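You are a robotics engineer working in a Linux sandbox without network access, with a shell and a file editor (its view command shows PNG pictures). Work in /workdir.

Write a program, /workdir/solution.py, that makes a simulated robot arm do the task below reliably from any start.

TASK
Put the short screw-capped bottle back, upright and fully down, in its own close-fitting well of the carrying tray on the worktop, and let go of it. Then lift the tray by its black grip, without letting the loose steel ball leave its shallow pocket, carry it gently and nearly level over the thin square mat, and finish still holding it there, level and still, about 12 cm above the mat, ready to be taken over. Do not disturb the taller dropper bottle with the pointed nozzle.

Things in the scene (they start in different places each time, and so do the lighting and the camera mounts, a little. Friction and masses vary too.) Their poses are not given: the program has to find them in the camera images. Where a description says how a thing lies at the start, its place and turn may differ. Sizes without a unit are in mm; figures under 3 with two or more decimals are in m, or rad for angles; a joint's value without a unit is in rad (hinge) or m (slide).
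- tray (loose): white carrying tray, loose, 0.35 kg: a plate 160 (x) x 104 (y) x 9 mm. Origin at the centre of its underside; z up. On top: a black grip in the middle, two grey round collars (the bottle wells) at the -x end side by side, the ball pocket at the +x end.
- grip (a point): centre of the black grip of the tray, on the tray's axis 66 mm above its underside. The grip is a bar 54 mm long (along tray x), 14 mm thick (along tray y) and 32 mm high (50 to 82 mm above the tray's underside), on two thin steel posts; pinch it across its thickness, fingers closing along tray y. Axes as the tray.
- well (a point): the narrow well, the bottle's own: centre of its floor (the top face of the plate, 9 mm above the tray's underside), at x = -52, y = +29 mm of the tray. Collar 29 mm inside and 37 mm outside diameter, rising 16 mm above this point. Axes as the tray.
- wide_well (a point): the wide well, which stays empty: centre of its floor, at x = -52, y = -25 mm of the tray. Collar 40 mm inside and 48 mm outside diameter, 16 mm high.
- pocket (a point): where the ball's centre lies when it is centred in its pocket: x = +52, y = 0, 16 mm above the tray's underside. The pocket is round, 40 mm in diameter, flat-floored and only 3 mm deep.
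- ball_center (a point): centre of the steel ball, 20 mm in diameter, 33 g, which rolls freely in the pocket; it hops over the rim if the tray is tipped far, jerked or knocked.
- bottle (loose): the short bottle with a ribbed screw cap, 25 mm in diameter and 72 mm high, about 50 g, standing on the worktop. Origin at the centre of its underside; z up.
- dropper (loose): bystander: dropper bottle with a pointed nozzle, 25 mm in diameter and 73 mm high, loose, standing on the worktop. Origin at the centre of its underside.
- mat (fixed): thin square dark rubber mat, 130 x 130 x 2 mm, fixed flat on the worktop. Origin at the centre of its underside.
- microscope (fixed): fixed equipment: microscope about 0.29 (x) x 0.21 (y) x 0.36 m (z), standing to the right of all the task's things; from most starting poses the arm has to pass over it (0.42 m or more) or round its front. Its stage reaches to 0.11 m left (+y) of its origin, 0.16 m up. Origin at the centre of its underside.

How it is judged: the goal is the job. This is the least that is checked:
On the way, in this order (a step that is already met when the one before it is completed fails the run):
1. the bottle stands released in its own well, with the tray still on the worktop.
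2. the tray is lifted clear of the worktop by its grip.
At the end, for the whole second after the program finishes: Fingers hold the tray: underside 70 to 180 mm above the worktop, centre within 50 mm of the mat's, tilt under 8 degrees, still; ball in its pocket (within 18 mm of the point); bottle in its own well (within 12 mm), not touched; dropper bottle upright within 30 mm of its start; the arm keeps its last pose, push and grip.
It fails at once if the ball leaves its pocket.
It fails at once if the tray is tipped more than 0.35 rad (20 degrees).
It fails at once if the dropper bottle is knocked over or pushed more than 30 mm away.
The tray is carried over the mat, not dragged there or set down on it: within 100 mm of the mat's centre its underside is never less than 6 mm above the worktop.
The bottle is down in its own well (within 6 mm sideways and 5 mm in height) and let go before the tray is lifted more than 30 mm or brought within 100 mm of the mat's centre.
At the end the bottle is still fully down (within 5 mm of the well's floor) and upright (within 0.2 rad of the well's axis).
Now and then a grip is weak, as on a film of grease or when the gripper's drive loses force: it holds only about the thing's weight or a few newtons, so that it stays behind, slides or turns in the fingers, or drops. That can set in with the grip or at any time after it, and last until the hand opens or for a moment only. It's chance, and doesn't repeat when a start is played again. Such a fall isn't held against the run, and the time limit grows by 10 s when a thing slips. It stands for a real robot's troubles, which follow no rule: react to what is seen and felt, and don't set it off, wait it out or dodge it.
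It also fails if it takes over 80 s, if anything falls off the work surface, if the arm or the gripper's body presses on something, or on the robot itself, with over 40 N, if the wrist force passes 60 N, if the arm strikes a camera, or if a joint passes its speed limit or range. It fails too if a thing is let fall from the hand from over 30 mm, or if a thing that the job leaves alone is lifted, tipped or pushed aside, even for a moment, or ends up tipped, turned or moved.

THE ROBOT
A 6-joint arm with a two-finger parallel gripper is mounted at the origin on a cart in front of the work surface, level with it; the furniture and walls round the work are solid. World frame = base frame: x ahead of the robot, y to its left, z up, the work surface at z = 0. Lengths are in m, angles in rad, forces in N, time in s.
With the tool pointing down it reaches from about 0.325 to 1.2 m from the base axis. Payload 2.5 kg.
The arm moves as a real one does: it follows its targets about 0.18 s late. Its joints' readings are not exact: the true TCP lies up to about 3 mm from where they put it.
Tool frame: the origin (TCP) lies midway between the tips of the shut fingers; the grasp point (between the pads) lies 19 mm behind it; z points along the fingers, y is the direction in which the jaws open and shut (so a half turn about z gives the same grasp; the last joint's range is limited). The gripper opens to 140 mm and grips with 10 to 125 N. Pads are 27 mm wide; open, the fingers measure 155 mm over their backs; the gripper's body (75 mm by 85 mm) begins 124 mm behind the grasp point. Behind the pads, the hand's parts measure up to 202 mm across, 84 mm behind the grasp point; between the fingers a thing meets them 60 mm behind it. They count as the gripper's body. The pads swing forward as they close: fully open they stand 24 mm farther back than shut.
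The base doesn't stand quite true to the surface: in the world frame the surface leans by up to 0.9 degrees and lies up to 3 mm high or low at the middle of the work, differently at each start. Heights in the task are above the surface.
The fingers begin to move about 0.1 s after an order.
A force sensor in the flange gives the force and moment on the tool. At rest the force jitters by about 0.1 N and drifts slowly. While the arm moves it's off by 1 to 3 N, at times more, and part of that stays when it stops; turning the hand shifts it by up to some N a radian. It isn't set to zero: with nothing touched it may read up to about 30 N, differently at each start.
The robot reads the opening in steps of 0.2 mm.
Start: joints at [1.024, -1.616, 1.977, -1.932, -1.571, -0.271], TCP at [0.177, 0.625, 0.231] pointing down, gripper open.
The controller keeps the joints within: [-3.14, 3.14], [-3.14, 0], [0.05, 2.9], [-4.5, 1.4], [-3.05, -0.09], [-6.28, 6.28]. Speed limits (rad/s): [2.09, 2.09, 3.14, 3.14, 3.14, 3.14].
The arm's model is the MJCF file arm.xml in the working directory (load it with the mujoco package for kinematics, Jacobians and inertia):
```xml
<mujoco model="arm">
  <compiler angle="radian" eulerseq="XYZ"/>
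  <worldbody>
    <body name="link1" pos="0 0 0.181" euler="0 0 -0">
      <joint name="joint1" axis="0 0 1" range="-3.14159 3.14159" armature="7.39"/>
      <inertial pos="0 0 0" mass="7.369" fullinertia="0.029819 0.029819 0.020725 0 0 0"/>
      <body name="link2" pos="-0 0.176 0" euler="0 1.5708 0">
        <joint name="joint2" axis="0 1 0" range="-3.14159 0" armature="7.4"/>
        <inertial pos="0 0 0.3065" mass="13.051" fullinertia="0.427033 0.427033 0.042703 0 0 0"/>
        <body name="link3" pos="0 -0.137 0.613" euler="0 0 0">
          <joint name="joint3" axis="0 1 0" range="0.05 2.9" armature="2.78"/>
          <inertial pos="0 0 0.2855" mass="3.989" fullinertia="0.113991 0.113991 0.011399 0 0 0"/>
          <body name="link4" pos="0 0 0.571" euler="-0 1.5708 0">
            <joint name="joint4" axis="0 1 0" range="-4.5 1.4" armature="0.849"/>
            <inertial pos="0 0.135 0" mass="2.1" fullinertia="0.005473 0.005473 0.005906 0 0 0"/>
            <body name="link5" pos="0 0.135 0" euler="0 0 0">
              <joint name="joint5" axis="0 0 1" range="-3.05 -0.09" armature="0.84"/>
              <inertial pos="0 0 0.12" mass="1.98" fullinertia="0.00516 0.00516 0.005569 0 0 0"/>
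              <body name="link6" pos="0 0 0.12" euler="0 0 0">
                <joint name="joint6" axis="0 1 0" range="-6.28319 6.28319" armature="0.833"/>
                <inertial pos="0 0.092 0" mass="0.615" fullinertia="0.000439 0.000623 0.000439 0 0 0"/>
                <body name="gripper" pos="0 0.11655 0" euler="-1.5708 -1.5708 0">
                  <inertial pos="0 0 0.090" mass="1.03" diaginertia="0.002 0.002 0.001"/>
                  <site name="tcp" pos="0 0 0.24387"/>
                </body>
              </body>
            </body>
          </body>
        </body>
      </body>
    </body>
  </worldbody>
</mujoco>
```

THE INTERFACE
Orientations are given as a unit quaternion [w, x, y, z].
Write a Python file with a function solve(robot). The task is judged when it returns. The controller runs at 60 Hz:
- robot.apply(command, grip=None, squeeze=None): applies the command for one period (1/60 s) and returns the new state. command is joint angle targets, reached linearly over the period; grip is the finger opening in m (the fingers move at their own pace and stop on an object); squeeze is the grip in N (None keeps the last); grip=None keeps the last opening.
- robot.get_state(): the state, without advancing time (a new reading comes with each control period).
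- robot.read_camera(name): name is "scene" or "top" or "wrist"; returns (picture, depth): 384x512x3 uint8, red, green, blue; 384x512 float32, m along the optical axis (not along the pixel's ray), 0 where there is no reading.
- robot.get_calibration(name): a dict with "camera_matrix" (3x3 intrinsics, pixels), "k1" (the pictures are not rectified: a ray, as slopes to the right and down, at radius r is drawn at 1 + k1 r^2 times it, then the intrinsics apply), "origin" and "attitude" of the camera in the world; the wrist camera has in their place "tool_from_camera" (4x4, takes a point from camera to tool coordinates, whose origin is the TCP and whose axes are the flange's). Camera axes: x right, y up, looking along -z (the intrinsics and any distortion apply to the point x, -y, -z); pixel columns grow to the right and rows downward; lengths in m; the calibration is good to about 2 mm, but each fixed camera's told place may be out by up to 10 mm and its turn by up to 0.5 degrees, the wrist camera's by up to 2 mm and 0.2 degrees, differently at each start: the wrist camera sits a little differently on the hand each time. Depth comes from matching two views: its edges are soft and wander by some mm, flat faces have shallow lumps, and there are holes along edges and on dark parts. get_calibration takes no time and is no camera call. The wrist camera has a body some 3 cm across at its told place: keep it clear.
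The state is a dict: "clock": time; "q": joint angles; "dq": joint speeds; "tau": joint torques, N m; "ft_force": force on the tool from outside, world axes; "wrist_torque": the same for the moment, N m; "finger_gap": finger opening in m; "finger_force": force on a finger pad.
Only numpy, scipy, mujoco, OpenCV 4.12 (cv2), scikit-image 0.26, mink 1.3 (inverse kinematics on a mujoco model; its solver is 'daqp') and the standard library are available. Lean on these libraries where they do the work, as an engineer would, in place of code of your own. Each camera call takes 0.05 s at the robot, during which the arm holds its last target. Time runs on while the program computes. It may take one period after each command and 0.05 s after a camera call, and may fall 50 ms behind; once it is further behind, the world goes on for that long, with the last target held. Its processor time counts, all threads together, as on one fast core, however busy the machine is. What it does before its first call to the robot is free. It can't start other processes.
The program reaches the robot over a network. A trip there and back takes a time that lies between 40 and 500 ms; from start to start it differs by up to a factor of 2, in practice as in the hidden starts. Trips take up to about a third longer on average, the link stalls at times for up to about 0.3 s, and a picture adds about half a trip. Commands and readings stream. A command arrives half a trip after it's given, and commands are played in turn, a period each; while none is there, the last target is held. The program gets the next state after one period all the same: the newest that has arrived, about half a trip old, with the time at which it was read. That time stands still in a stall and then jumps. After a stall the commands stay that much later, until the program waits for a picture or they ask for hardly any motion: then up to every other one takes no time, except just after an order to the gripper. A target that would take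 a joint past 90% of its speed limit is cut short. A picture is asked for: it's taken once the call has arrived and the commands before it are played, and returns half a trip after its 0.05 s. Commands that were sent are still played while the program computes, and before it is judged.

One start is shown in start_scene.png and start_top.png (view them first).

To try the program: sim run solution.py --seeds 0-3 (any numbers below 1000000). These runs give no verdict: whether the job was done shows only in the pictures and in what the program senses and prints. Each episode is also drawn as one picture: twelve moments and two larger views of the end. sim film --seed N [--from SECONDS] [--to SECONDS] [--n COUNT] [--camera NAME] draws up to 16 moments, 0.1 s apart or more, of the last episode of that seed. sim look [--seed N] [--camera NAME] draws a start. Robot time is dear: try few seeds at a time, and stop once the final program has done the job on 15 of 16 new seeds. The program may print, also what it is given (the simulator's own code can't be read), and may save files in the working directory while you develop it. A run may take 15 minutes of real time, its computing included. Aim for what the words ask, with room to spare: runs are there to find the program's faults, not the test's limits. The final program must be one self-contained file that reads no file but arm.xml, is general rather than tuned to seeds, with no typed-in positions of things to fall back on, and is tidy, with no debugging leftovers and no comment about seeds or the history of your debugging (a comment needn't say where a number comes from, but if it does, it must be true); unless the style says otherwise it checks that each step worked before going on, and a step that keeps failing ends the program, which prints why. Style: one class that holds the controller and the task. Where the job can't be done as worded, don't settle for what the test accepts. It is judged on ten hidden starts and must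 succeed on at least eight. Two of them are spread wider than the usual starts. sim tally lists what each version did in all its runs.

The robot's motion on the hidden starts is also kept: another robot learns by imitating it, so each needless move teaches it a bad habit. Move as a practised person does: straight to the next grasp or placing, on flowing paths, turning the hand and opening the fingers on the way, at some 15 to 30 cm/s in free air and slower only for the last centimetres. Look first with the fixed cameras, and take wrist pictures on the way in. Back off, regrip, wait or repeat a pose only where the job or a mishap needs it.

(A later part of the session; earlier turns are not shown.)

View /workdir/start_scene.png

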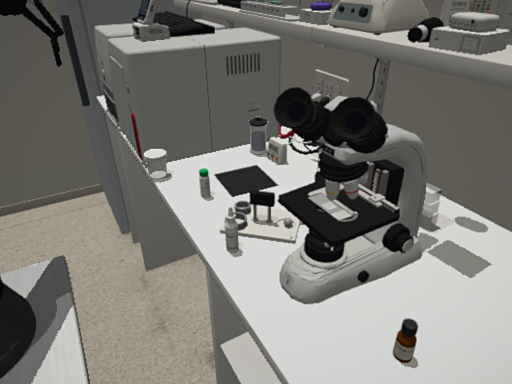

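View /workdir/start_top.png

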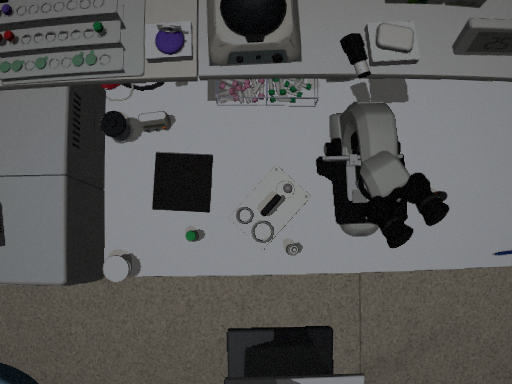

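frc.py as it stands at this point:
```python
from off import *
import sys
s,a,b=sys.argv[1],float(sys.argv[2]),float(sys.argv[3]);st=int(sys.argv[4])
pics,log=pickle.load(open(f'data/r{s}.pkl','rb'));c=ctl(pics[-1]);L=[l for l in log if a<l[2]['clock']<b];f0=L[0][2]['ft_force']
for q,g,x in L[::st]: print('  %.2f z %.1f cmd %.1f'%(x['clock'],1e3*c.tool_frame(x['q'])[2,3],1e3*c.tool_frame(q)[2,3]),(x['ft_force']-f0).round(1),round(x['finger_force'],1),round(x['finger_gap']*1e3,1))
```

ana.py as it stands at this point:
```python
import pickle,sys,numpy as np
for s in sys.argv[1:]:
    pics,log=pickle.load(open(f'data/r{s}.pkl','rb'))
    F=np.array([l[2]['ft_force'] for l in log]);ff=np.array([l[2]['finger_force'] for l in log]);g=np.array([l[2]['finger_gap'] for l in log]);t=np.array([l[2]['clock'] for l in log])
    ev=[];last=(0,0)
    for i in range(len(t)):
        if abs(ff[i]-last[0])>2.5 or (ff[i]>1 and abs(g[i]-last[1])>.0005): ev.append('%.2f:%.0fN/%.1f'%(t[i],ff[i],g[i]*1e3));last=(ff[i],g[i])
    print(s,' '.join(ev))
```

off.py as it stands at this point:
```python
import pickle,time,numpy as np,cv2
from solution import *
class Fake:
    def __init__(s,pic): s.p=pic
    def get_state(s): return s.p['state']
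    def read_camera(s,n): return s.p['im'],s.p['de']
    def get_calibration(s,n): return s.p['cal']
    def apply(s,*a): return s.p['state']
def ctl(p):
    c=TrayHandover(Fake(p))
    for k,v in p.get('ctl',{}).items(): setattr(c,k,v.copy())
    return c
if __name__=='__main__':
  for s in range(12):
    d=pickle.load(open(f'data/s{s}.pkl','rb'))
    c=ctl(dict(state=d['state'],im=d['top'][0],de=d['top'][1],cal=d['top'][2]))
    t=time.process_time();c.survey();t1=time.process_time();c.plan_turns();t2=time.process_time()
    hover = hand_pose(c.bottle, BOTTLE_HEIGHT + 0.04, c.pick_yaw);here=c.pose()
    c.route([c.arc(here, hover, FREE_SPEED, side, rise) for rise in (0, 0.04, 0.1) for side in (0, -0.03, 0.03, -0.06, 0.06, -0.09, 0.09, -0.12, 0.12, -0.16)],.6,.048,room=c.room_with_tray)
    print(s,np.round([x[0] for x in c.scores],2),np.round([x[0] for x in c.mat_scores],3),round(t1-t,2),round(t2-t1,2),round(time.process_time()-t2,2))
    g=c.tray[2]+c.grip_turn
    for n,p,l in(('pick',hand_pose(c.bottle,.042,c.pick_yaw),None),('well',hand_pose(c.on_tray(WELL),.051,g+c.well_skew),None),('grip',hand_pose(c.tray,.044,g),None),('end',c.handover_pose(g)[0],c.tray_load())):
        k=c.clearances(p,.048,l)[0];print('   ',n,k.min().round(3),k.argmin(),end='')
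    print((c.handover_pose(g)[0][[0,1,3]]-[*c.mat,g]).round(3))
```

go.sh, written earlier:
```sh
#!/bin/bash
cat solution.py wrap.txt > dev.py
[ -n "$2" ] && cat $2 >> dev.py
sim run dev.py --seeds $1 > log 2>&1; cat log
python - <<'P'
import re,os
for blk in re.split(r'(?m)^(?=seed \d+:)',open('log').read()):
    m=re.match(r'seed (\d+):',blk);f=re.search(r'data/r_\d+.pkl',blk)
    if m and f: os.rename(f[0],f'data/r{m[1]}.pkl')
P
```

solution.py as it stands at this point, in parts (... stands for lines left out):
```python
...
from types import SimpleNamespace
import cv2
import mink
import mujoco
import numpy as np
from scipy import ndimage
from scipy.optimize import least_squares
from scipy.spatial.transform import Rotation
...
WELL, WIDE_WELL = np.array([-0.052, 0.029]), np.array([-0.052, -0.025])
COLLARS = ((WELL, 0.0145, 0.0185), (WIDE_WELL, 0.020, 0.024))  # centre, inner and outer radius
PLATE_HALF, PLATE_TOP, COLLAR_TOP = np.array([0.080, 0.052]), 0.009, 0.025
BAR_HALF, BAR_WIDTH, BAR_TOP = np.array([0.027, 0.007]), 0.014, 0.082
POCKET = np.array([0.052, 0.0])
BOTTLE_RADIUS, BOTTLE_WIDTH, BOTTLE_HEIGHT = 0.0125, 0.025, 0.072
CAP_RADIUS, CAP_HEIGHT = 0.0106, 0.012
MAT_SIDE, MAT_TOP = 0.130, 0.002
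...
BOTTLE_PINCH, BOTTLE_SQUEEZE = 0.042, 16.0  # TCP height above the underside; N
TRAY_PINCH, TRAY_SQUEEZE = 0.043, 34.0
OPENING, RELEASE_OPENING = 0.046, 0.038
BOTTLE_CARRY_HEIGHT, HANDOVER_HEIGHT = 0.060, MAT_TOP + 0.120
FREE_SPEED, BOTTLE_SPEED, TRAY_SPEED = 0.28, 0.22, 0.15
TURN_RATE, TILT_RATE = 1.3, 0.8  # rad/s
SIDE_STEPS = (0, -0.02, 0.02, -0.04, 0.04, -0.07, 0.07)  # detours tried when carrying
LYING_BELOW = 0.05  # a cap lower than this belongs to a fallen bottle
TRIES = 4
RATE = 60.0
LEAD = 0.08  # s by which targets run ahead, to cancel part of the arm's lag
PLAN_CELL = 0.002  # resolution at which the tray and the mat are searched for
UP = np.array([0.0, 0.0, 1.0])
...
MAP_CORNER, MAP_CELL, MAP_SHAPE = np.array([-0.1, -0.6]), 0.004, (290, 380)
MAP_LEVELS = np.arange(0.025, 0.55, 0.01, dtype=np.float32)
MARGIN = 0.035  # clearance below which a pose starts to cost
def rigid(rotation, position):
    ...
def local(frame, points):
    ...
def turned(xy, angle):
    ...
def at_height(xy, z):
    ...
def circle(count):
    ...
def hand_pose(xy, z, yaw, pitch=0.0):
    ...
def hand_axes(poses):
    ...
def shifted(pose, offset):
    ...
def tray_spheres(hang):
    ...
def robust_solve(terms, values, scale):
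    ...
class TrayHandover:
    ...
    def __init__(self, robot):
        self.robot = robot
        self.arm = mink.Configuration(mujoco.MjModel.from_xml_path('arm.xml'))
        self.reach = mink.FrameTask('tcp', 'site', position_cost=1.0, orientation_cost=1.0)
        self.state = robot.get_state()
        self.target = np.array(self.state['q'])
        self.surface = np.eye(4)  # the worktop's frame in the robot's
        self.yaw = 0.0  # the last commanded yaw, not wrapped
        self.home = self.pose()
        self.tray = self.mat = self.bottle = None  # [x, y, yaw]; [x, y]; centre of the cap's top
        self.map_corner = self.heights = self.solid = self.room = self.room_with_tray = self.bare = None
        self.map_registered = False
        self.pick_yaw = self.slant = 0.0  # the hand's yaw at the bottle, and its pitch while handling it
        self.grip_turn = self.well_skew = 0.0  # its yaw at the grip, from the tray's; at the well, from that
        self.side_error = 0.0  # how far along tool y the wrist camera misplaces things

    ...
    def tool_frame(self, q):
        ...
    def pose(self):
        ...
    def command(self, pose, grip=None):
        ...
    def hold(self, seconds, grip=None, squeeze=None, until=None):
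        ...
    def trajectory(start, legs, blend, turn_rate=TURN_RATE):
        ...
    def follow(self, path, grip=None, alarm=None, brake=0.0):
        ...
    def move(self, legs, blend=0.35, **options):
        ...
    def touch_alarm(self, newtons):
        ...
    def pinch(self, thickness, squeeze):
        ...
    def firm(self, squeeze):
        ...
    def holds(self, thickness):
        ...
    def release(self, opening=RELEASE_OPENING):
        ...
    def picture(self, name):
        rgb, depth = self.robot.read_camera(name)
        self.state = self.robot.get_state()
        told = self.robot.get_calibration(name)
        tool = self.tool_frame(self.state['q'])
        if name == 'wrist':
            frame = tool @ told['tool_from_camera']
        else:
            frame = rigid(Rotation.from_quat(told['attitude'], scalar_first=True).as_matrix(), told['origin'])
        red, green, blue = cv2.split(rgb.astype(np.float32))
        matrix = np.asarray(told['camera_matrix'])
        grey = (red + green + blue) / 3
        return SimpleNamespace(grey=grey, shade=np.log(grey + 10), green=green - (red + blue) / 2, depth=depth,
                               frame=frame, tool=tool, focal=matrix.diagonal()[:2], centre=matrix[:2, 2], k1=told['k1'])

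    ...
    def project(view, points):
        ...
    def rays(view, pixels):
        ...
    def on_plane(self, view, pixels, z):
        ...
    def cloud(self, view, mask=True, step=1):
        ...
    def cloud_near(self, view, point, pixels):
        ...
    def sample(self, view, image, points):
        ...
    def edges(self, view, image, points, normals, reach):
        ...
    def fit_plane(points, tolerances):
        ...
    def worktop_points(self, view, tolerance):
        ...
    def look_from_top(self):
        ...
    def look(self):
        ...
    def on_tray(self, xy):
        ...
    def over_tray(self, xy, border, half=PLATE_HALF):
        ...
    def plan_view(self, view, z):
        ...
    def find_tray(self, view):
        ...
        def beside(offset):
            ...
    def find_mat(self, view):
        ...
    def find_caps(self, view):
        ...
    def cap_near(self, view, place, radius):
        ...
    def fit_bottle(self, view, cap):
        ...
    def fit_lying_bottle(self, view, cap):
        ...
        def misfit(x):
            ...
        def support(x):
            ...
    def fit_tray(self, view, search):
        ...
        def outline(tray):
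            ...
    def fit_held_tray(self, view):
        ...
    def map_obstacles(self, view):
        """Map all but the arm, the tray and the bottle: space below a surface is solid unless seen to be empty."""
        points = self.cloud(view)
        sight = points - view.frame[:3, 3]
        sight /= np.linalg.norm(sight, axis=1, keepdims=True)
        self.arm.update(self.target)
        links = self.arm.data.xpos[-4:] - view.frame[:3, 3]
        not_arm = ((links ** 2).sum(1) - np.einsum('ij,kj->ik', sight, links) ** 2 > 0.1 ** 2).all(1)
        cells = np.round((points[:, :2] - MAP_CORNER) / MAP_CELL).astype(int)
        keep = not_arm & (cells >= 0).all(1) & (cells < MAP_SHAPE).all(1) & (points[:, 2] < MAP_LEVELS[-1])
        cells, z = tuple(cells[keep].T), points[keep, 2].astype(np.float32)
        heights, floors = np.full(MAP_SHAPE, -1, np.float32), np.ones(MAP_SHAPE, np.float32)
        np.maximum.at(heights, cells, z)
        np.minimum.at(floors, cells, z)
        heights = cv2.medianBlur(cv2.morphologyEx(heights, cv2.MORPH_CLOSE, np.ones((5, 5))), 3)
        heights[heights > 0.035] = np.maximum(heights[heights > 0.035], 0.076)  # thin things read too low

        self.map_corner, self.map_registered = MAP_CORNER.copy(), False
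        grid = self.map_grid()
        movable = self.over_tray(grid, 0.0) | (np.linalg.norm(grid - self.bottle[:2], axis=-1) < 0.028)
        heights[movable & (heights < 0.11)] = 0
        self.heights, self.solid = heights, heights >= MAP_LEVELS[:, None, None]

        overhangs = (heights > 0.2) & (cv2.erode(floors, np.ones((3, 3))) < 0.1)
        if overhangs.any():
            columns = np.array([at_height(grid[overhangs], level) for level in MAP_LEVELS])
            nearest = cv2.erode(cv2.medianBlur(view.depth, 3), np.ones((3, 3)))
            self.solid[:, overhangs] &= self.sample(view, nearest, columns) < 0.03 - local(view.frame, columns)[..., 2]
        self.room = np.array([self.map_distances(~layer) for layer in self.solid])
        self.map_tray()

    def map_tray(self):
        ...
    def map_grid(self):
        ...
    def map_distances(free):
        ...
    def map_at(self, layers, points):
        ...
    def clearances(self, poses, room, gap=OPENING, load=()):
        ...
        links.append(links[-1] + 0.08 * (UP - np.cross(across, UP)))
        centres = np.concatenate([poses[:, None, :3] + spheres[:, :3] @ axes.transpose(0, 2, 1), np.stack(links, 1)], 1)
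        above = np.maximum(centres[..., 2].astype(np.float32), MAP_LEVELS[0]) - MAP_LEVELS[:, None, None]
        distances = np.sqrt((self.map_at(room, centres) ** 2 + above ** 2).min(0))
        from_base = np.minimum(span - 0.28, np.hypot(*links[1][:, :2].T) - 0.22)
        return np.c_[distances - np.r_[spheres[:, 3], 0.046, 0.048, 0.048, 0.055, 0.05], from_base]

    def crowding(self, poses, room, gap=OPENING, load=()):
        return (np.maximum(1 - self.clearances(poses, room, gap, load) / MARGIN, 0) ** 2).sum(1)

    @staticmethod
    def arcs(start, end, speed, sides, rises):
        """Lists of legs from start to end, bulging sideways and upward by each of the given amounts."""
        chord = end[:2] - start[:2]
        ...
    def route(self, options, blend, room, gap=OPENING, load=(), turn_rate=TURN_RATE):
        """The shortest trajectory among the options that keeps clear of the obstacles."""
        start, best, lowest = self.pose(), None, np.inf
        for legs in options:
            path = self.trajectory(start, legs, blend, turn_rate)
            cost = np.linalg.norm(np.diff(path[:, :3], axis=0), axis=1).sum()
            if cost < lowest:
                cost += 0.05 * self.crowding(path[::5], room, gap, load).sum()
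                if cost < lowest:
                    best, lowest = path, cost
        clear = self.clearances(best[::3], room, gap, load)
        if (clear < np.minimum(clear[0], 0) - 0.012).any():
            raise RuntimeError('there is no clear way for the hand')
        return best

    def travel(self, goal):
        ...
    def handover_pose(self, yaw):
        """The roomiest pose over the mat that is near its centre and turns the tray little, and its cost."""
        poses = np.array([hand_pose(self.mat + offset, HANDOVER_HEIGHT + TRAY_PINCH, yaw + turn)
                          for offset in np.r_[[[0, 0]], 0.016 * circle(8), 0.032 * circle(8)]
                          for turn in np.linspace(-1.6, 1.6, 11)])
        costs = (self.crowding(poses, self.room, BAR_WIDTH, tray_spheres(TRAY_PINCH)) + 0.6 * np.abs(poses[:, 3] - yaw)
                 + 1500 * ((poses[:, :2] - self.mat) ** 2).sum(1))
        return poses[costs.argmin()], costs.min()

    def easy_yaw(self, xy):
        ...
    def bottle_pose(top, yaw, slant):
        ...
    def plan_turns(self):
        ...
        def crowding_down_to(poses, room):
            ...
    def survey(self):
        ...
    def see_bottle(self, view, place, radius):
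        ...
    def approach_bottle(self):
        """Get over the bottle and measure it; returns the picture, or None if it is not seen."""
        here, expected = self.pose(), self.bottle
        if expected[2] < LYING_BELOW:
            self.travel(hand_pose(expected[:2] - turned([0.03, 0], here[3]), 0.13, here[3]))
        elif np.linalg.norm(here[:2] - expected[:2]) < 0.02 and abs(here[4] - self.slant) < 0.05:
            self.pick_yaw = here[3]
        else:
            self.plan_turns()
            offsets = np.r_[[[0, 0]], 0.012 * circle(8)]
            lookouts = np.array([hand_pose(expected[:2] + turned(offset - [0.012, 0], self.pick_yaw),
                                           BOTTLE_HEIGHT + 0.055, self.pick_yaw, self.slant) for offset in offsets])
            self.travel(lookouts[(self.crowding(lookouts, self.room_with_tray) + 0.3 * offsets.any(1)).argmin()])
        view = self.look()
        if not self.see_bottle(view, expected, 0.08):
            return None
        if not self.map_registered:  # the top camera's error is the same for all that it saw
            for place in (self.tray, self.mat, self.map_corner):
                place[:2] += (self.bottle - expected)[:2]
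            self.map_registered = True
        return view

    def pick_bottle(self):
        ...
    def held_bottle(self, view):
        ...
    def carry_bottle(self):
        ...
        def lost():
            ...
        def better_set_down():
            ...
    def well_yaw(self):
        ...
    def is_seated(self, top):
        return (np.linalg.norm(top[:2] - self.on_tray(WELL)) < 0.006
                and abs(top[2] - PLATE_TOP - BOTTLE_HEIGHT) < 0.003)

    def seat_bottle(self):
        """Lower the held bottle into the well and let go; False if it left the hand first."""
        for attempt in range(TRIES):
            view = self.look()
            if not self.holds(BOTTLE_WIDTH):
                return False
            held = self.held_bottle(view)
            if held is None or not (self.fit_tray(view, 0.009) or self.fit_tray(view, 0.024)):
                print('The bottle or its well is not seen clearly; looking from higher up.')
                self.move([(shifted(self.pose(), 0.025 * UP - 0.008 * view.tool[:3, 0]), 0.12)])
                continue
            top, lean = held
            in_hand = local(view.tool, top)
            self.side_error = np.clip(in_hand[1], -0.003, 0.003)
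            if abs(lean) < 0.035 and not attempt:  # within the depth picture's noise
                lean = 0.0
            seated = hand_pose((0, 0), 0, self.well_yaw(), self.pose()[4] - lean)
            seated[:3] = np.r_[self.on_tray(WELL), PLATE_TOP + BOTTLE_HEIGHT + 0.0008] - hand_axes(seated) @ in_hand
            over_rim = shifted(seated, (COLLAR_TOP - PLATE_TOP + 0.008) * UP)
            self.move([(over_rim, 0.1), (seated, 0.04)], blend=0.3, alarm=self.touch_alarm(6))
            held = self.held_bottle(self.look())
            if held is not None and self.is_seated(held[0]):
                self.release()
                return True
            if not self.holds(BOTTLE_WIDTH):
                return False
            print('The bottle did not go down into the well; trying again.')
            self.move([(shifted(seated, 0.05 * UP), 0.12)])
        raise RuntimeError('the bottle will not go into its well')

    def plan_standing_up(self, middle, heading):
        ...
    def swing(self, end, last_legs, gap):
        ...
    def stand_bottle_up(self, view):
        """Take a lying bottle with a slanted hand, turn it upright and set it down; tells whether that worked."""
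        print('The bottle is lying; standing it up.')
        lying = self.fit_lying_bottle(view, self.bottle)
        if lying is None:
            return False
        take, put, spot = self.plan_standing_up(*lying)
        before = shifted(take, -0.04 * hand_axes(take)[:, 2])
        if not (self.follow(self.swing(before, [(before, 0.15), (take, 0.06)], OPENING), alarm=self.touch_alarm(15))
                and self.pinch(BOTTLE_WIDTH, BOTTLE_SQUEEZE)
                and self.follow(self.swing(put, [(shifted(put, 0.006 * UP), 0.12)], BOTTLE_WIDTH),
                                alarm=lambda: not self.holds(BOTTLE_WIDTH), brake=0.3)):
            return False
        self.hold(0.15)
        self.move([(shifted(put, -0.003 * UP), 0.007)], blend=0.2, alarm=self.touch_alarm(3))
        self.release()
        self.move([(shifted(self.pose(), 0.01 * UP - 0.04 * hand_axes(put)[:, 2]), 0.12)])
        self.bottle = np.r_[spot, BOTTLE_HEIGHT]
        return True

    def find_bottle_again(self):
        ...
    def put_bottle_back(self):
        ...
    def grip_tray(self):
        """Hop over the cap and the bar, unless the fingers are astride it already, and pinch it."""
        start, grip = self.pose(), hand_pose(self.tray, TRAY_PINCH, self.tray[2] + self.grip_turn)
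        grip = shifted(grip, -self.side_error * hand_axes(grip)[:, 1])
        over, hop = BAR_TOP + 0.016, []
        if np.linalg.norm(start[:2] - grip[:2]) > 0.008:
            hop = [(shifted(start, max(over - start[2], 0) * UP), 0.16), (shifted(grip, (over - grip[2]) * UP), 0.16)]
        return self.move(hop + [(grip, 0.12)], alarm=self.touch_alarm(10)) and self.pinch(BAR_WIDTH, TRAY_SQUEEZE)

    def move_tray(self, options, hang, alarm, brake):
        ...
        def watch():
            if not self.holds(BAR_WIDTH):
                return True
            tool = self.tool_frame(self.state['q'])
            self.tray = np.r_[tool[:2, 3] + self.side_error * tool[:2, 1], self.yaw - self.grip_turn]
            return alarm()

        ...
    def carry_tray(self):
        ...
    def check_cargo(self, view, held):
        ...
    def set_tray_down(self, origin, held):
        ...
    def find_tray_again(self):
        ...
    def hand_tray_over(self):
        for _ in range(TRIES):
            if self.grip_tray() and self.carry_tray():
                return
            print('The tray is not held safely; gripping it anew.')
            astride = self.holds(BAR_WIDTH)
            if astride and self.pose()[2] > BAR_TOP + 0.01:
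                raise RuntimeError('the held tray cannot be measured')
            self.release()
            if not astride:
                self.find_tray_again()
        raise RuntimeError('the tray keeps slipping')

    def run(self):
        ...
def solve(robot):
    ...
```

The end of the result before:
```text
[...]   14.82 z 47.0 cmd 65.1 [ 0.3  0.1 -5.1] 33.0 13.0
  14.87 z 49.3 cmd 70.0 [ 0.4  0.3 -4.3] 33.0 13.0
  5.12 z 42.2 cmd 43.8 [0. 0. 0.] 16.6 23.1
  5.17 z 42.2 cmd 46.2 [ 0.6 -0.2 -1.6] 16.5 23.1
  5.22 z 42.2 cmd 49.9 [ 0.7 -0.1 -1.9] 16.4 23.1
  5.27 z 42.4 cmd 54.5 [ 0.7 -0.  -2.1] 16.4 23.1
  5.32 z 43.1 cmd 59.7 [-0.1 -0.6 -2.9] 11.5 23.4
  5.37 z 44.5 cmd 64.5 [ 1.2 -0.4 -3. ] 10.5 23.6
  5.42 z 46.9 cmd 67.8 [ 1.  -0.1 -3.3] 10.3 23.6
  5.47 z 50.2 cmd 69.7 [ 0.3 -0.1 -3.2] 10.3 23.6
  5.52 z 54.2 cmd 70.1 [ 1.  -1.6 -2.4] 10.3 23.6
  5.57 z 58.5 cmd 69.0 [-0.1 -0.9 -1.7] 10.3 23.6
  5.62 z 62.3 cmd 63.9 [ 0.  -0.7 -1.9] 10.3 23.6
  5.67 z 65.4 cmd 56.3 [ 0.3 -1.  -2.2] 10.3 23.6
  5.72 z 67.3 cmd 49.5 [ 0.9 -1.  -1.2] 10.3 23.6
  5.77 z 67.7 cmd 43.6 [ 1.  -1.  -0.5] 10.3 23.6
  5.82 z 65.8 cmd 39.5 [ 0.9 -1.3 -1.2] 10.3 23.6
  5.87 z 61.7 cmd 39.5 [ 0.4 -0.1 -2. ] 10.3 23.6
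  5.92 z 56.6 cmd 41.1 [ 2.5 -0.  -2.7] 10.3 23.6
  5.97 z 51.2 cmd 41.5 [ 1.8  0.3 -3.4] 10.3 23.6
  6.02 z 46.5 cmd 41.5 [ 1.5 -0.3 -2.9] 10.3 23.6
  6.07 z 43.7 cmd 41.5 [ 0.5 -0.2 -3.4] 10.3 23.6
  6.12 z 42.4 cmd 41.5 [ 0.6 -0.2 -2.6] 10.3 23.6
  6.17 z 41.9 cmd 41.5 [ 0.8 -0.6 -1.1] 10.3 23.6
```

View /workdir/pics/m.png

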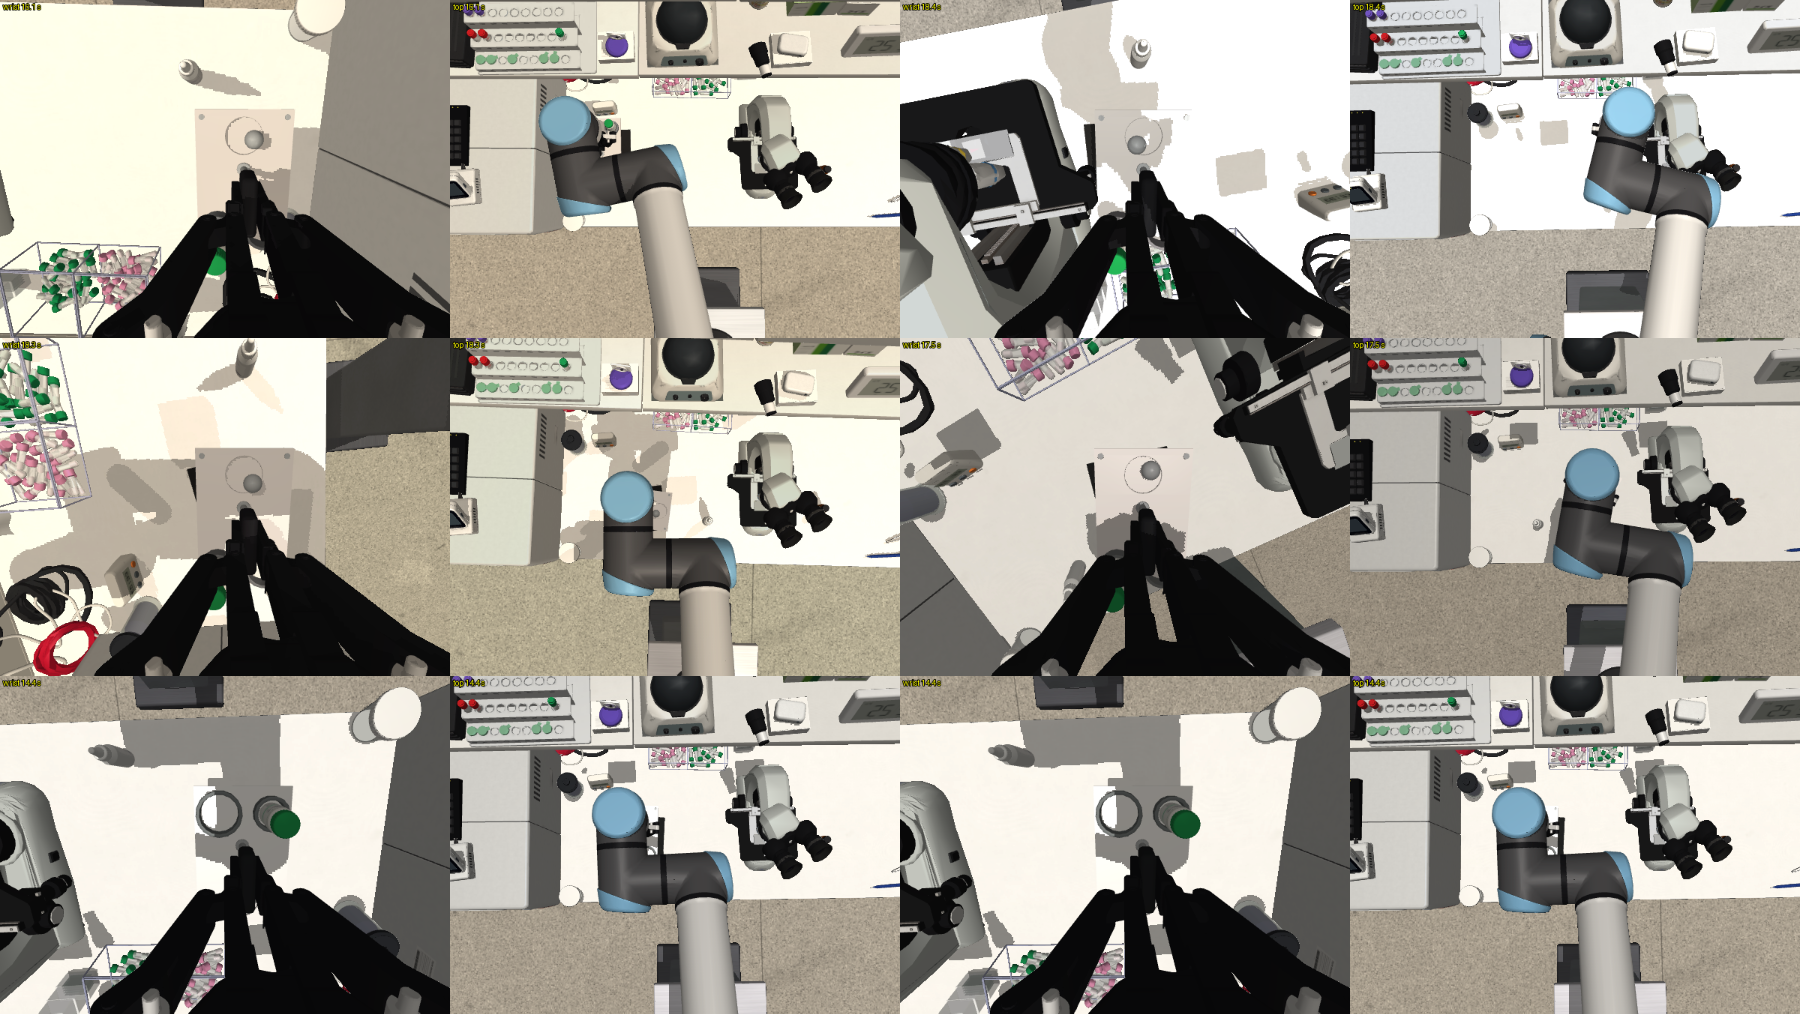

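```bash
cd /workdir; python - <<'E'
s=open('solution.py').read()
def rep(a,b):
    global s
    assert s.count(a)==1,a
    s=s.replace(a,b)
rep("BOTTLE_HEIGHT + 0.0008]","BOTTLE_HEIGHT + 0.0015]")
rep("abs(top[2] - PLATE_TOP - BOTTLE_HEIGHT) < 0.003","abs(top[2] - PLATE_TOP - BOTTLE_HEIGHT) < 0.004")
rep("        self.side_error = 0.0  # how far along tool y the wrist camera misplaces things\n","")
rep("            self.side_error = np.clip(in_hand[1], -0.003, 0.003)\n","")
rep("""                self.release()
                return True
            if not self.holds(BOTTLE_WIDTH):""","""                self.release()
                # The pads centre the bottle, so any offset seen along tool y is the wrist camera's own error.
                self.tray[:2] -= np.clip(in_hand[1], -0.003, 0.003) * view.tool[:2, 1]
                return True
            if not self.holds(BOTTLE_WIDTH):""")
rep("        grip = shifted(grip, -self.side_error * hand_axes(grip)[:, 1])\n","")
rep("""            tool = self.tool_frame(self.state['q'])
            self.tray = np.r_[tool[:2, 3] + self.side_error * tool[:2, 1], self.yaw - self.grip_turn]""",
"""            self.tray = np.r_[self.tool_frame(self.state['q'])[:2, 3], self.yaw - self.grip_turn]""")
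rep("self.pose()[2] > BAR_TOP + 0.01","self.pose()[2] > BAR_TOP + 0.003")
rep("0.016 * circle(8), 0.032 * circle(8)]","0.012 * circle(8), 0.022 * circle(8), 0.032 * circle(8)]")
rep("+ 1500 * (","+ 1000 * (")
rep("""    def crowding(self, poses, room, gap=OPENING, load=()):
        return (np.maximum(1 - self.clearances(poses, room, gap, load) / MARGIN, 0) ** 2).sum(1)""",
"""    def crowding(self, poses, room, gap=OPENING, load=(), doubt=0.0):
        \"\"\"For each pose, a cost that grows as clearances, less the doubt about them, fall below the margin.\"\"\"
        return (np.maximum(1 - (self.clearances(poses, room, gap, load) - doubt) / MARGIN, 0) ** 2).sum(1)""")
rep("self.crowding(path[::5], room, gap, load)","self.crowding(path[::5], room, gap, load, self.map_doubt)")
rep("""            self.travel(lookouts[(self.crowding(lookouts, self.room_with_tray) + 0.3 * offsets.any(1)).argmin()])""",
"""            costs = self.crowding(lookouts, self.room_with_tray, doubt=self.map_doubt) + 0.4 * offsets.any(1)
            self.travel(lookouts[costs.argmin()])""")
rep("        self.map_registered = False\n","        self.map_doubt = 0.0  # how far the map may be out, until the wrist camera has placed it\n")
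rep("self.map_corner, self.map_registered = MAP_CORNER.copy(), False","self.map_corner, self.map_doubt = MAP_CORNER.copy(), 0.015")
rep("if not self.map_registered:","if self.map_doubt:")
rep("self.map_registered = True","self.map_doubt = 0.0")
open('solution.py','w').write(s)
E
cat > hook_lean.txt <<'E'

_pb=TrayHandover.pick_bottle
def _pick(self):
    k=self.slant;self.slant=k+LEAN;r=_pb(self);self.slant=k;return r
TrayHandover.pick_bottle=_pick
E
(cat hook_lean.txt; echo "LEAN=0.12") > h1.txt; (cat hook_lean.txt; echo "LEAN=-0.1") > h2.txt
cat > h3.txt <<'E'

_ft=TrayHandover.fit_tray;_N=[0]
def _f(self,*a):
    r=_ft(self,*a);_N[0]+=1
    if _N[0]==1: self.tray[0]+=.004
    return r
TrayHandover.fit_tray=_f
E
./go.sh 13 h1.txt; ./go.sh 14 h2.txt; ./go.sh 15 h3.txt
```

```text
seed 13: ran (15.15 s, 0.42 s of it while the program computed)
  peaks (forces smoothed over 0.04 s; joint_speed as a share of its limit): {'wrist_N': 5.41, 'joint_speed': 0.33}
  printed:
      0.18 survey (array([0.6642, 0.107 , 1.1563]), array([0.5664, 0.2392]), array([0.4443, 0.0631, 0.072 ]))
      0.18 plan_turns [1.0137 1.1563 0.     0.     0.    ]
      0.18 route ('clear', 0.077, 7, 'T', 2.9, 'zmax', 0.231)
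      3.74 fit_bottle (array([0.4346, 0.0554, 0.0732]), 0.007, 'tool', array([ 0.0004, -0.0031,  0.0556]))
      5.17 pinch (True, 0.0231)
      5.17 route ('clear', 0.026, 18, 'T', 1.7, 'zmax', 0.105)
      7.18 fit_bottle (array([0.608 , 0.0618, 0.132 ]), -0.102, 'tool', array([-0.0009,  0.0019, -0.0306]))
      7.18 fit_tray (True, array([0.6556, 0.1004, 1.1997]), 'well', array([0.6098, 0.0625]))
      8.66 fit_bottle (array([0.6098, 0.0625, 0.0821]), -0.007, 'tool', array([-0.0009,  0.0018, -0.0307]))
      10.90 pinch (True, 0.0132)
      10.90 route ('clear', 0.003, 38, 'T', 2.6, 'zmax', 0.165)
      13.78 fit_held_tray (array([0.0429, 0.0023, 0.002 ]), 'off mat', array([-0.0001, -0.0001]))
    The bottle is in its well and the tray is held over the mat.
    end 13.7833 data/r_215207168139.pkl
seed 13 drawn, picture: /workdir/pics/film_39_13.png
1 run
seed 14: ran (16.5 s, 0.32 s of it while the program computed)
  peaks (forces smoothed over 0.04 s; joint_speed as a share of its limit): {'wrist_N': 5.61, 'joint_speed': 0.43}
  printed:
      0.12 survey (array([ 0.6217,  0.0825, -2.6779]), array([0.5451, 0.348 ]), array([0.501 , 0.1333, 0.072 ]))
      0.12 plan_turns [-0.9617 -2.6779  0.      0.      0.15  ]
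      0.12 route ('clear', 0.051, 8, 'T', 2.7, 'zmax', 0.231)
      3.31 fit_bottle (array([0.5006, 0.1237, 0.0731]), -0.016, 'tool', array([0.0278, 0.0057, 0.0525]))
      4.70 pinch (True, 0.0231)
      4.70 route ('clear', 0.016, 18, 'T', 2.3, 'zmax', 0.129)
      7.18 fit_bottle (array([0.6798, 0.0706, 0.1306]), 0.119, 'tool', array([-0.0006,  0.0011, -0.0296]))
      7.18 fit_tray (True, array([ 0.6239,  0.071 , -2.6745]), 'well', array([0.6834, 0.0685]))
      8.55 fit_bottle (array([0.6832, 0.0684, 0.0824]), 0.003, 'tool', array([-0.0005,  0.001 , -0.0296]))
      10.65 pinch (True, 0.013)
      10.65 route ('clear', 0.015, 18, 'T', 3.3, 'zmax', 0.165)
      14.12 fit_held_tray (array([ 0.0477, -0.0045,  0.005 ]), 'off mat', array([-0.0001, -0.0124]))
    The grip on the tray has given way.
      14.12 route ('clear', 0.019, 20, 'T', 0.8, 'zmax', 0.17)
      15.17 fit_held_tray (array([ 0.0476, -0.0039,  0.0025]), 'off mat', array([ 0.    , -0.0119]))
    The bottle is in its well and the tray is held over the mat.
    end 15.1667 data/r_215249064202.pkl
seed 14 drawn, picture: /workdir/pics/film_40_14.png
1 run
seed 15: ran (17.42 s, 0.37 s of it while the program computed)
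  peaks (forces smoothed over 0.04 s; joint_speed as a share of its limit): {'wrist_N': 5.61, 'joint_speed': 0.39}
  printed:
      0.17 survey (array([ 0.5703,  0.2994, -0.2268]), array([0.5701, 0.157 ]), array([0.5005, 0.0826, 0.072 ]))
      0.17 plan_turns [-0.5345 -0.2268  0.     -0.4     0.    ]
      0.17 route ('clear', 0.063, 8, 'T', 2.8, 'zmax', 0.231)
      3.64 fit_bottle (array([0.5006, 0.078 , 0.0722]), 0.004, 'tool', array([0.0156, 0.0048, 0.0563]))
      5.07 pinch (True, 0.0231)
      5.07 route ('clear', 0.021, 18, 'T', 2.2, 'zmax', 0.106)
      7.51 fit_bottle (array([0.5276, 0.3354, 0.1331]), 0.017, 'tool', array([ 0.0004, -0.0017, -0.03  ]))
      7.51 fit_tray (True, array([ 0.5707,  0.2942, -0.2554]), 'well', array([0.5277, 0.3354]))
      8.46 follow False
      8.72 fit_bottle (array([0.5315, 0.3355, 0.0886]), 0.008, 'tool', array([ 0.0003, -0.0017, -0.0298]))
    The bottle did not go down into the well; trying again.
      9.68 fit_bottle (array([0.5315, 0.3354, 0.1358]), 0.004, 'tool', array([ 0.0002, -0.0017, -0.0298]))
      9.68 fit_tray (True, array([ 0.5702,  0.2935, -0.2572]), 'well', array([0.5273, 0.3347]))
      11.18 fit_bottle (array([0.5275, 0.3347, 0.0834]), 0.006, 'tool', array([ 0.0003, -0.0017, -0.0299]))
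      13.35 pinch (True, 0.013)
      13.35 route ('clear', 0.052, 17, 'T', 2.5, 'zmax', 0.165)
      16.06 fit_held_tray (array([0.0425, 0.0043, 0.0042]), 'off mat', array([-0.0003, -0.    ]))
    The bottle is in its well and the tray is held over the mat.
    end 16.0583 data/r_215287657920.pkl
seed 15 drawn, picture: /workdir/pics/film_41_15.png
1 run
```

```bash
cd /workdir; python frc.py 15 7.6 9.2 3; python ana.py 14 15;  python frc.py 14 10.6 14.2 8
```

```text
  7.61 z 103.4 cmd 101.3 [0. 0. 0.] 16.2 23.1
  7.66 z 103.4 cmd 97.5 [ 0.2 -0.4 -0.2] 16.2 23.1
  7.71 z 103.4 cmd 92.2 [ 0.3 -0.4 -0.1] 16.2 23.1
  7.76 z 103.3 cmd 86.6 [ 0.2 -0.3  0. ] 16.2 23.1
  7.82 z 102.7 cmd 81.5 [ 0.3 -0.3  0.5] 16.2 23.1
  7.86 z 101.6 cmd 77.2 [ 1.3 -1.3  1.2] 16.2 23.1
  7.91 z 99.0 cmd 74.1 [ 1.1 -0.6  1. ] 16.2 23.1
  7.96 z 95.3 cmd 72.0 [ 0.1 -0.1 -0.7] 16.2 23.1
  8.01 z 90.9 cmd 70.4 [-0.1  0.5 -0.3] 16.2 23.1
  8.06 z 86.3 cmd 68.7 [0.6 0.7 1.4] 16.2 23.1
  8.11 z 81.9 cmd 66.7 [-0.5  1.2 -0.8] 16.2 23.1
  8.16 z 78.3 cmd 64.7 [0.4 0.3 1.1] 16.2 23.1
  8.22 z 74.9 cmd 62.7 [0.6 0.3 0.3] 16.2 23.1
  8.26 z 72.9 cmd 60.7 [0.6 0.1 0. ] 16.2 23.1
  8.31 z 70.7 cmd 58.7 [-0.1  0.5 -0.8] 16.2 23.1
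  8.36 z 68.6 cmd 56.7 [ 0.   0.1 -0.2] 16.2 23.1
  8.42 z 66.3 cmd 58.2 [-0.5 -1.   0.7] 16.3 23.1
  8.46 z 64.6 cmd 67.0 [-0.4 -0.8  0.7] 16.3 23.1
  8.75 z 64.0 cmd 67.0 [ 0.1 -0.5  0. ] 16.2 23.1
  8.79 z 65.1 cmd 67.5 [ 0.1 -0.5 -0.3] 16.2 23.1
  8.84 z 65.9 cmd 69.6 [-0.1  0.1 -0.3] 16.2 23.1
  8.89 z 66.3 cmd 73.7 [-0.3 -0.5  0. ] 16.2 23.1
  8.94 z 66.6 cmd 79.5 [-0.1 -0.2 -0.8] 16.2 23.1
  8.99 z 66.9 cmd 86.1 [ 0.1 -0.4 -0.6] 16.2 23.1
  9.04 z 67.6 cmd 92.5 [ 0.6  0.  -1. ] 16.2 23.1
  9.09 z 69.1 cmd 98.5 [ 1.3  0.6 -1.4] 16.2 23.1
  9.14 z 71.9 cmd 103.5 [ 0.8  0.2 -1.5] 16.2 23.1
  9.19 z 76.1 cmd 106.8 [ 0.1  0.2 -0.4] 16.2 23.1
14 4.68:5N/23.9 4.70:17N/23.1 8.73:5N/23.9 8.75:0N/27.1 10.60:2N/14.8 10.63:23N/13.4 10.65:34N/13.0 12.03:40N/12.7
15 5.05:5N/23.9 5.07:17N/23.1 11.40:0N/25.3 13.32:5N/13.9 13.33:22N/13.4 13.35:34N/13.0
  10.61 z 42.8 cmd 42.8 [0. 0. 0.] 0.3 14.4
  10.75 z 43.0 cmd 43.0 [-1.  -0.2  2.5] 33.4 13.0
  10.88 z 43.0 cmd 44.8 [-0.  -0.4  0.8] 33.2 13.0
  11.02 z 43.1 cmd 50.4 [ 0.7 -0.5 -6.2] 33.0 13.0
  11.15 z 45.6 cmd 60.3 [ 0.4 -1.  -6. ] 33.0 13.0
  11.28 z 52.0 cmd 73.2 [ 0.8 -1.4 -6.8] 33.0 13.0
  11.42 z 62.2 cmd 86.2 [ 0.5  0.  -6.2] 33.0 13.0
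  11.55 z 74.7 cmd 97.2 [-0.  -1.2 -6.3] 33.0 13.0
  11.68 z 87.0 cmd 105.4 [ 0.9 -1.2 -5.4] 33.0 13.0
  11.82 z 97.4 cmd 111.0 [ 1.8 -2.  -6.2] 33.0 13.0
  11.95 z 105.2 cmd 115.5 [ 0.9 -0.9 -5.4] 33.0 13.0
  12.08 z 110.9 cmd 120.0 [ 0.3 -1.8 -5.8] 39.7 12.7
  12.22 z 115.6 cmd 124.6 [ 1.1 -0.3 -6.5] 39.7 12.7
  12.35 z 120.2 cmd 129.1 [ 0.6 -0.  -5.8] 39.7 12.7
  12.48 z 124.7 cmd 133.7 [-0.1 -1.4 -6.5] 39.7 12.7
  12.62 z 129.3 cmd 138.2 [ 0.  -0.7 -4.9] 39.7 12.7
  12.75 z 133.8 cmd 142.8 [ 2.2 -0.3 -6.4] 39.7 12.7
  12.88 z 138.3 cmd 147.3 [ 1.9 -0.  -6.7] 39.7 12.7
  13.02 z 142.9 cmd 151.9 [-0.1  0.3 -7. ] 39.7 12.7
  13.15 z 147.4 cmd 156.4 [ 1.   0.3 -5.6] 39.7 12.7
  13.28 z 151.7 cmd 160.6 [ 0.6 -0.8 -6.3] 39.7 12.7
  13.42 z 156.4 cmd 163.6 [-0.2 -1.4 -6.6] 39.7 12.7
  13.55 z 160.3 cmd 165.1 [ 1.2 -0.8 -6.2] 39.7 12.7
  13.68 z 163.1 cmd 165.5 [ 0.5 -0.6 -5.9] 39.7 12.7
  13.82 z 164.5 cmd 165.4 [ 0.8 -0.4 -6.5] 39.7 12.7
  13.95 z 164.9 cmd 165.4 [ 0.4 -0.8 -6.2] 39.7 12.7
```

```bash
cd /workdir; cat > v.py <<'E'
from off import *
np.set_printoptions(suppress=True,precision=4,linewidth=200)
ims=[]
for s in (15,14,104,132,177,107):
  pics,log=pickle.load(open(f'data/r{s}.pkl','rb'))
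  for p in pics[1:]:
    c=ctl(p);v=c.look();P=c.cloud(v,step=4);xy=P[:,:2]
    b=(abs(P[:,2])<.015)&(np.linalg.norm(xy-v.tool[:2,3],axis=1)<.25)&~c.over_tray(xy,.02)&(np.linalg.norm(xy-c.mat,axis=1)>.09)
    w=(c.surface@v.tool)[:3,3]
    print(s,round(p['state']['clock'],2),'n',b.sum(),'in',(abs(P[b,2])<.0015).sum(),'normal',c.surface[:2,2],'z under tool %.1f'%(1e3*(w[2]-v.tool[2,3])),'tcp z %.1f'%(1e3*v.tool[2,3]),'sd',np.sqrt(np.linalg.eigvalsh(np.cov(xy[b].T))),'dq',abs(p['state']['dq']).max().round(3))
    if s==15 and len(ims)<6:
        im=p['im'][...,::-1].copy()
        for u,z in zip(c.project(v,P[b]).astype(int),P[b,2]): im[u[1]:u[1]+2,u[0]:u[0]+2]=(0,255,0) if abs(z)<.0015 else (0,0,255)
        ims.append(im)
cv2.imwrite('pics/m.png',np.vstack([np.hstack(ims[:3]),np.hstack(ims[3:])]))
E
python v.py
```

View /workdir/pics/m.png

```text
15 3.64 n 3262 in 2937 normal [ 0.006  -0.0164] z under tool -1.3 tcp z 128.3 sd [0.0852 0.114 ] dq 0.003
15 7.51 n 2023 in 1803 normal [ 0.005  -0.0139] z under tool 1.3 tcp z 103.1 sd [0.0712 0.1349] dq 0.004
15 8.72 n 2436 in 2198 normal [ 0.0048 -0.0147] z under tool 5.4 tcp z 58.8 sd [0.066  0.1378] dq 0.074
15 9.68 n 2003 in 1782 normal [ 0.0057 -0.0141] z under tool 1.9 tcp z 106.0 sd [0.0726 0.1352] dq 0.008
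15 11.18 n 2532 in 2270 normal [ 0.0049 -0.0144] z under tool 1.1 tcp z 53.5 sd [0.0654 0.1367] dq 0.001
15 16.06 n 3981 in 3556 normal [ 0.0065 -0.0144] z under tool -0.1 tcp z 162.9 sd [0.0998 0.1448] dq 0.001
14 3.31 n 3185 in 2888 normal [-0.0019  0.0029] z under tool -2.2 tcp z 129.2 sd [0.0726 0.1365] dq 0.007
14 7.18 n 3695 in 3189 normal [-0.0038  0.0059] z under tool -0.9 tcp z 101.3 sd [0.0916 0.1383] dq 0.015
14 8.55 n 4600 in 4064 normal [-0.0036  0.0062] z under tool -0.8 tcp z 52.8 sd [0.0867 0.1405] dq 0.002
14 14.12 n 2030 in 1826 normal [-0.0029  0.0088] z under tool -3.3 tcp z 164.9 sd [0.07   0.1053] dq 0.003
14 15.17 n 1982 in 1779 normal [-0.0032  0.0083] z under tool -3.2 tcp z 169.1 sd [0.0698 0.1053] dq 0.001
104 3.9 n 2303 in 2082 normal [ 0.013  -0.0093] z under tool -1.3 tcp z 128.3 sd [0.0744 0.1265] dq 0.003
104 8.57 n 2839 in 2530 normal [ 0.0136 -0.0062] z under tool 1.0 tcp z 102.3 sd [0.0733 0.1196] dq 0.009
104 10.03 n 3527 in 3178 normal [ 0.0134 -0.0065] z under tool 0.8 tcp z 51.6 sd [0.0697 0.1225] dq 0.003
104 16.15 n 3331 in 2937 normal [ 0.0136 -0.0077] z under tool -1.2 tcp z 164.3 sd [0.0999 0.1339] dq 0.002
132 3.55 n 2432 in 2189 normal [-0.0015  0.0062] z under tool 1.8 tcp z 125.2 sd [0.0649 0.1439] dq 0.012
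132 6.26 n 2832 in 2538 normal [-0.001   0.0066] z under tool 1.6 tcp z 42.1 sd [0.0576 0.1376] dq 0.001
132 6.48 n 2822 in 2563 normal [-0.0009  0.0064] z under tool 1.6 tcp z 42.1 sd [0.0574 0.1373] dq 0.001
132 9.88 n 4030 in 3484 normal [-0.0031  0.0058] z under tool 2.6 tcp z 100.8 sd [0.0937 0.1575] dq 0.016
132 11.28 n 4775 in 4226 normal [-0.0031  0.0058] z under tool 2.5 tcp z 51.8 sd [0.0868 0.1562] dq 0.003
132 17.0 n 3152 in 2815 normal [-0.0021  0.0018] z under tool 2.2 tcp z 164.2 sd [0.0965 0.1242] dq 0.001
177 4.11 n 2357 in 2143 normal [-0.0032  0.0086] z under tool -2.3 tcp z 129.3 sd [0.0606 0.1317] dq 0.011
177 7.78 n 2943 in 2630 normal [-0.0045  0.0112] z under tool -1.3 tcp z 101.6 sd [0.1055 0.1108] dq 0.01
177 9.19 n 3560 in 3228 normal [-0.0043  0.011 ] z under tool -0.7 tcp z 51.4 sd [0.099  0.1103] dq 0.002
177 14.79 n 2946 in 2622 normal [-0.0047  0.0127] z under tool -5.6 tcp z 165.8 sd [0.0904 0.1232] dq 0.001
107 3.6 n 2878 in 2617 normal [0.0082 0.0039] z under tool -2.0 tcp z 129.0 sd [0.079  0.1245] dq 0.01
107 6.43 n 4212 in 3941 normal [0.0083 0.0045] z under tool -1.9 tcp z 42.0 sd [0.0803 0.1221] dq 0.001
107 6.64 n 4223 in 3896 normal [0.008  0.0043] z under tool -1.9 tcp z 41.9 sd [0.08   0.1221] dq 0.001
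107 9.74 n 3749 in 3414 normal [0.0078 0.0067] z under tool -3.3 tcp z 101.9 sd [0.0875 0.121 ] dq 0.009
107 11.15 n 4713 in 4292 normal [0.0077 0.0066] z under tool -3.5 tcp z 52.1 sd [0.083  0.1228] dq 0.003
107 17.08 n 2887 in 2583 normal [0.01   0.0062] z under tool -1.9 tcp z 164.7 sd [0.0724 0.1325] dq 0.003
```

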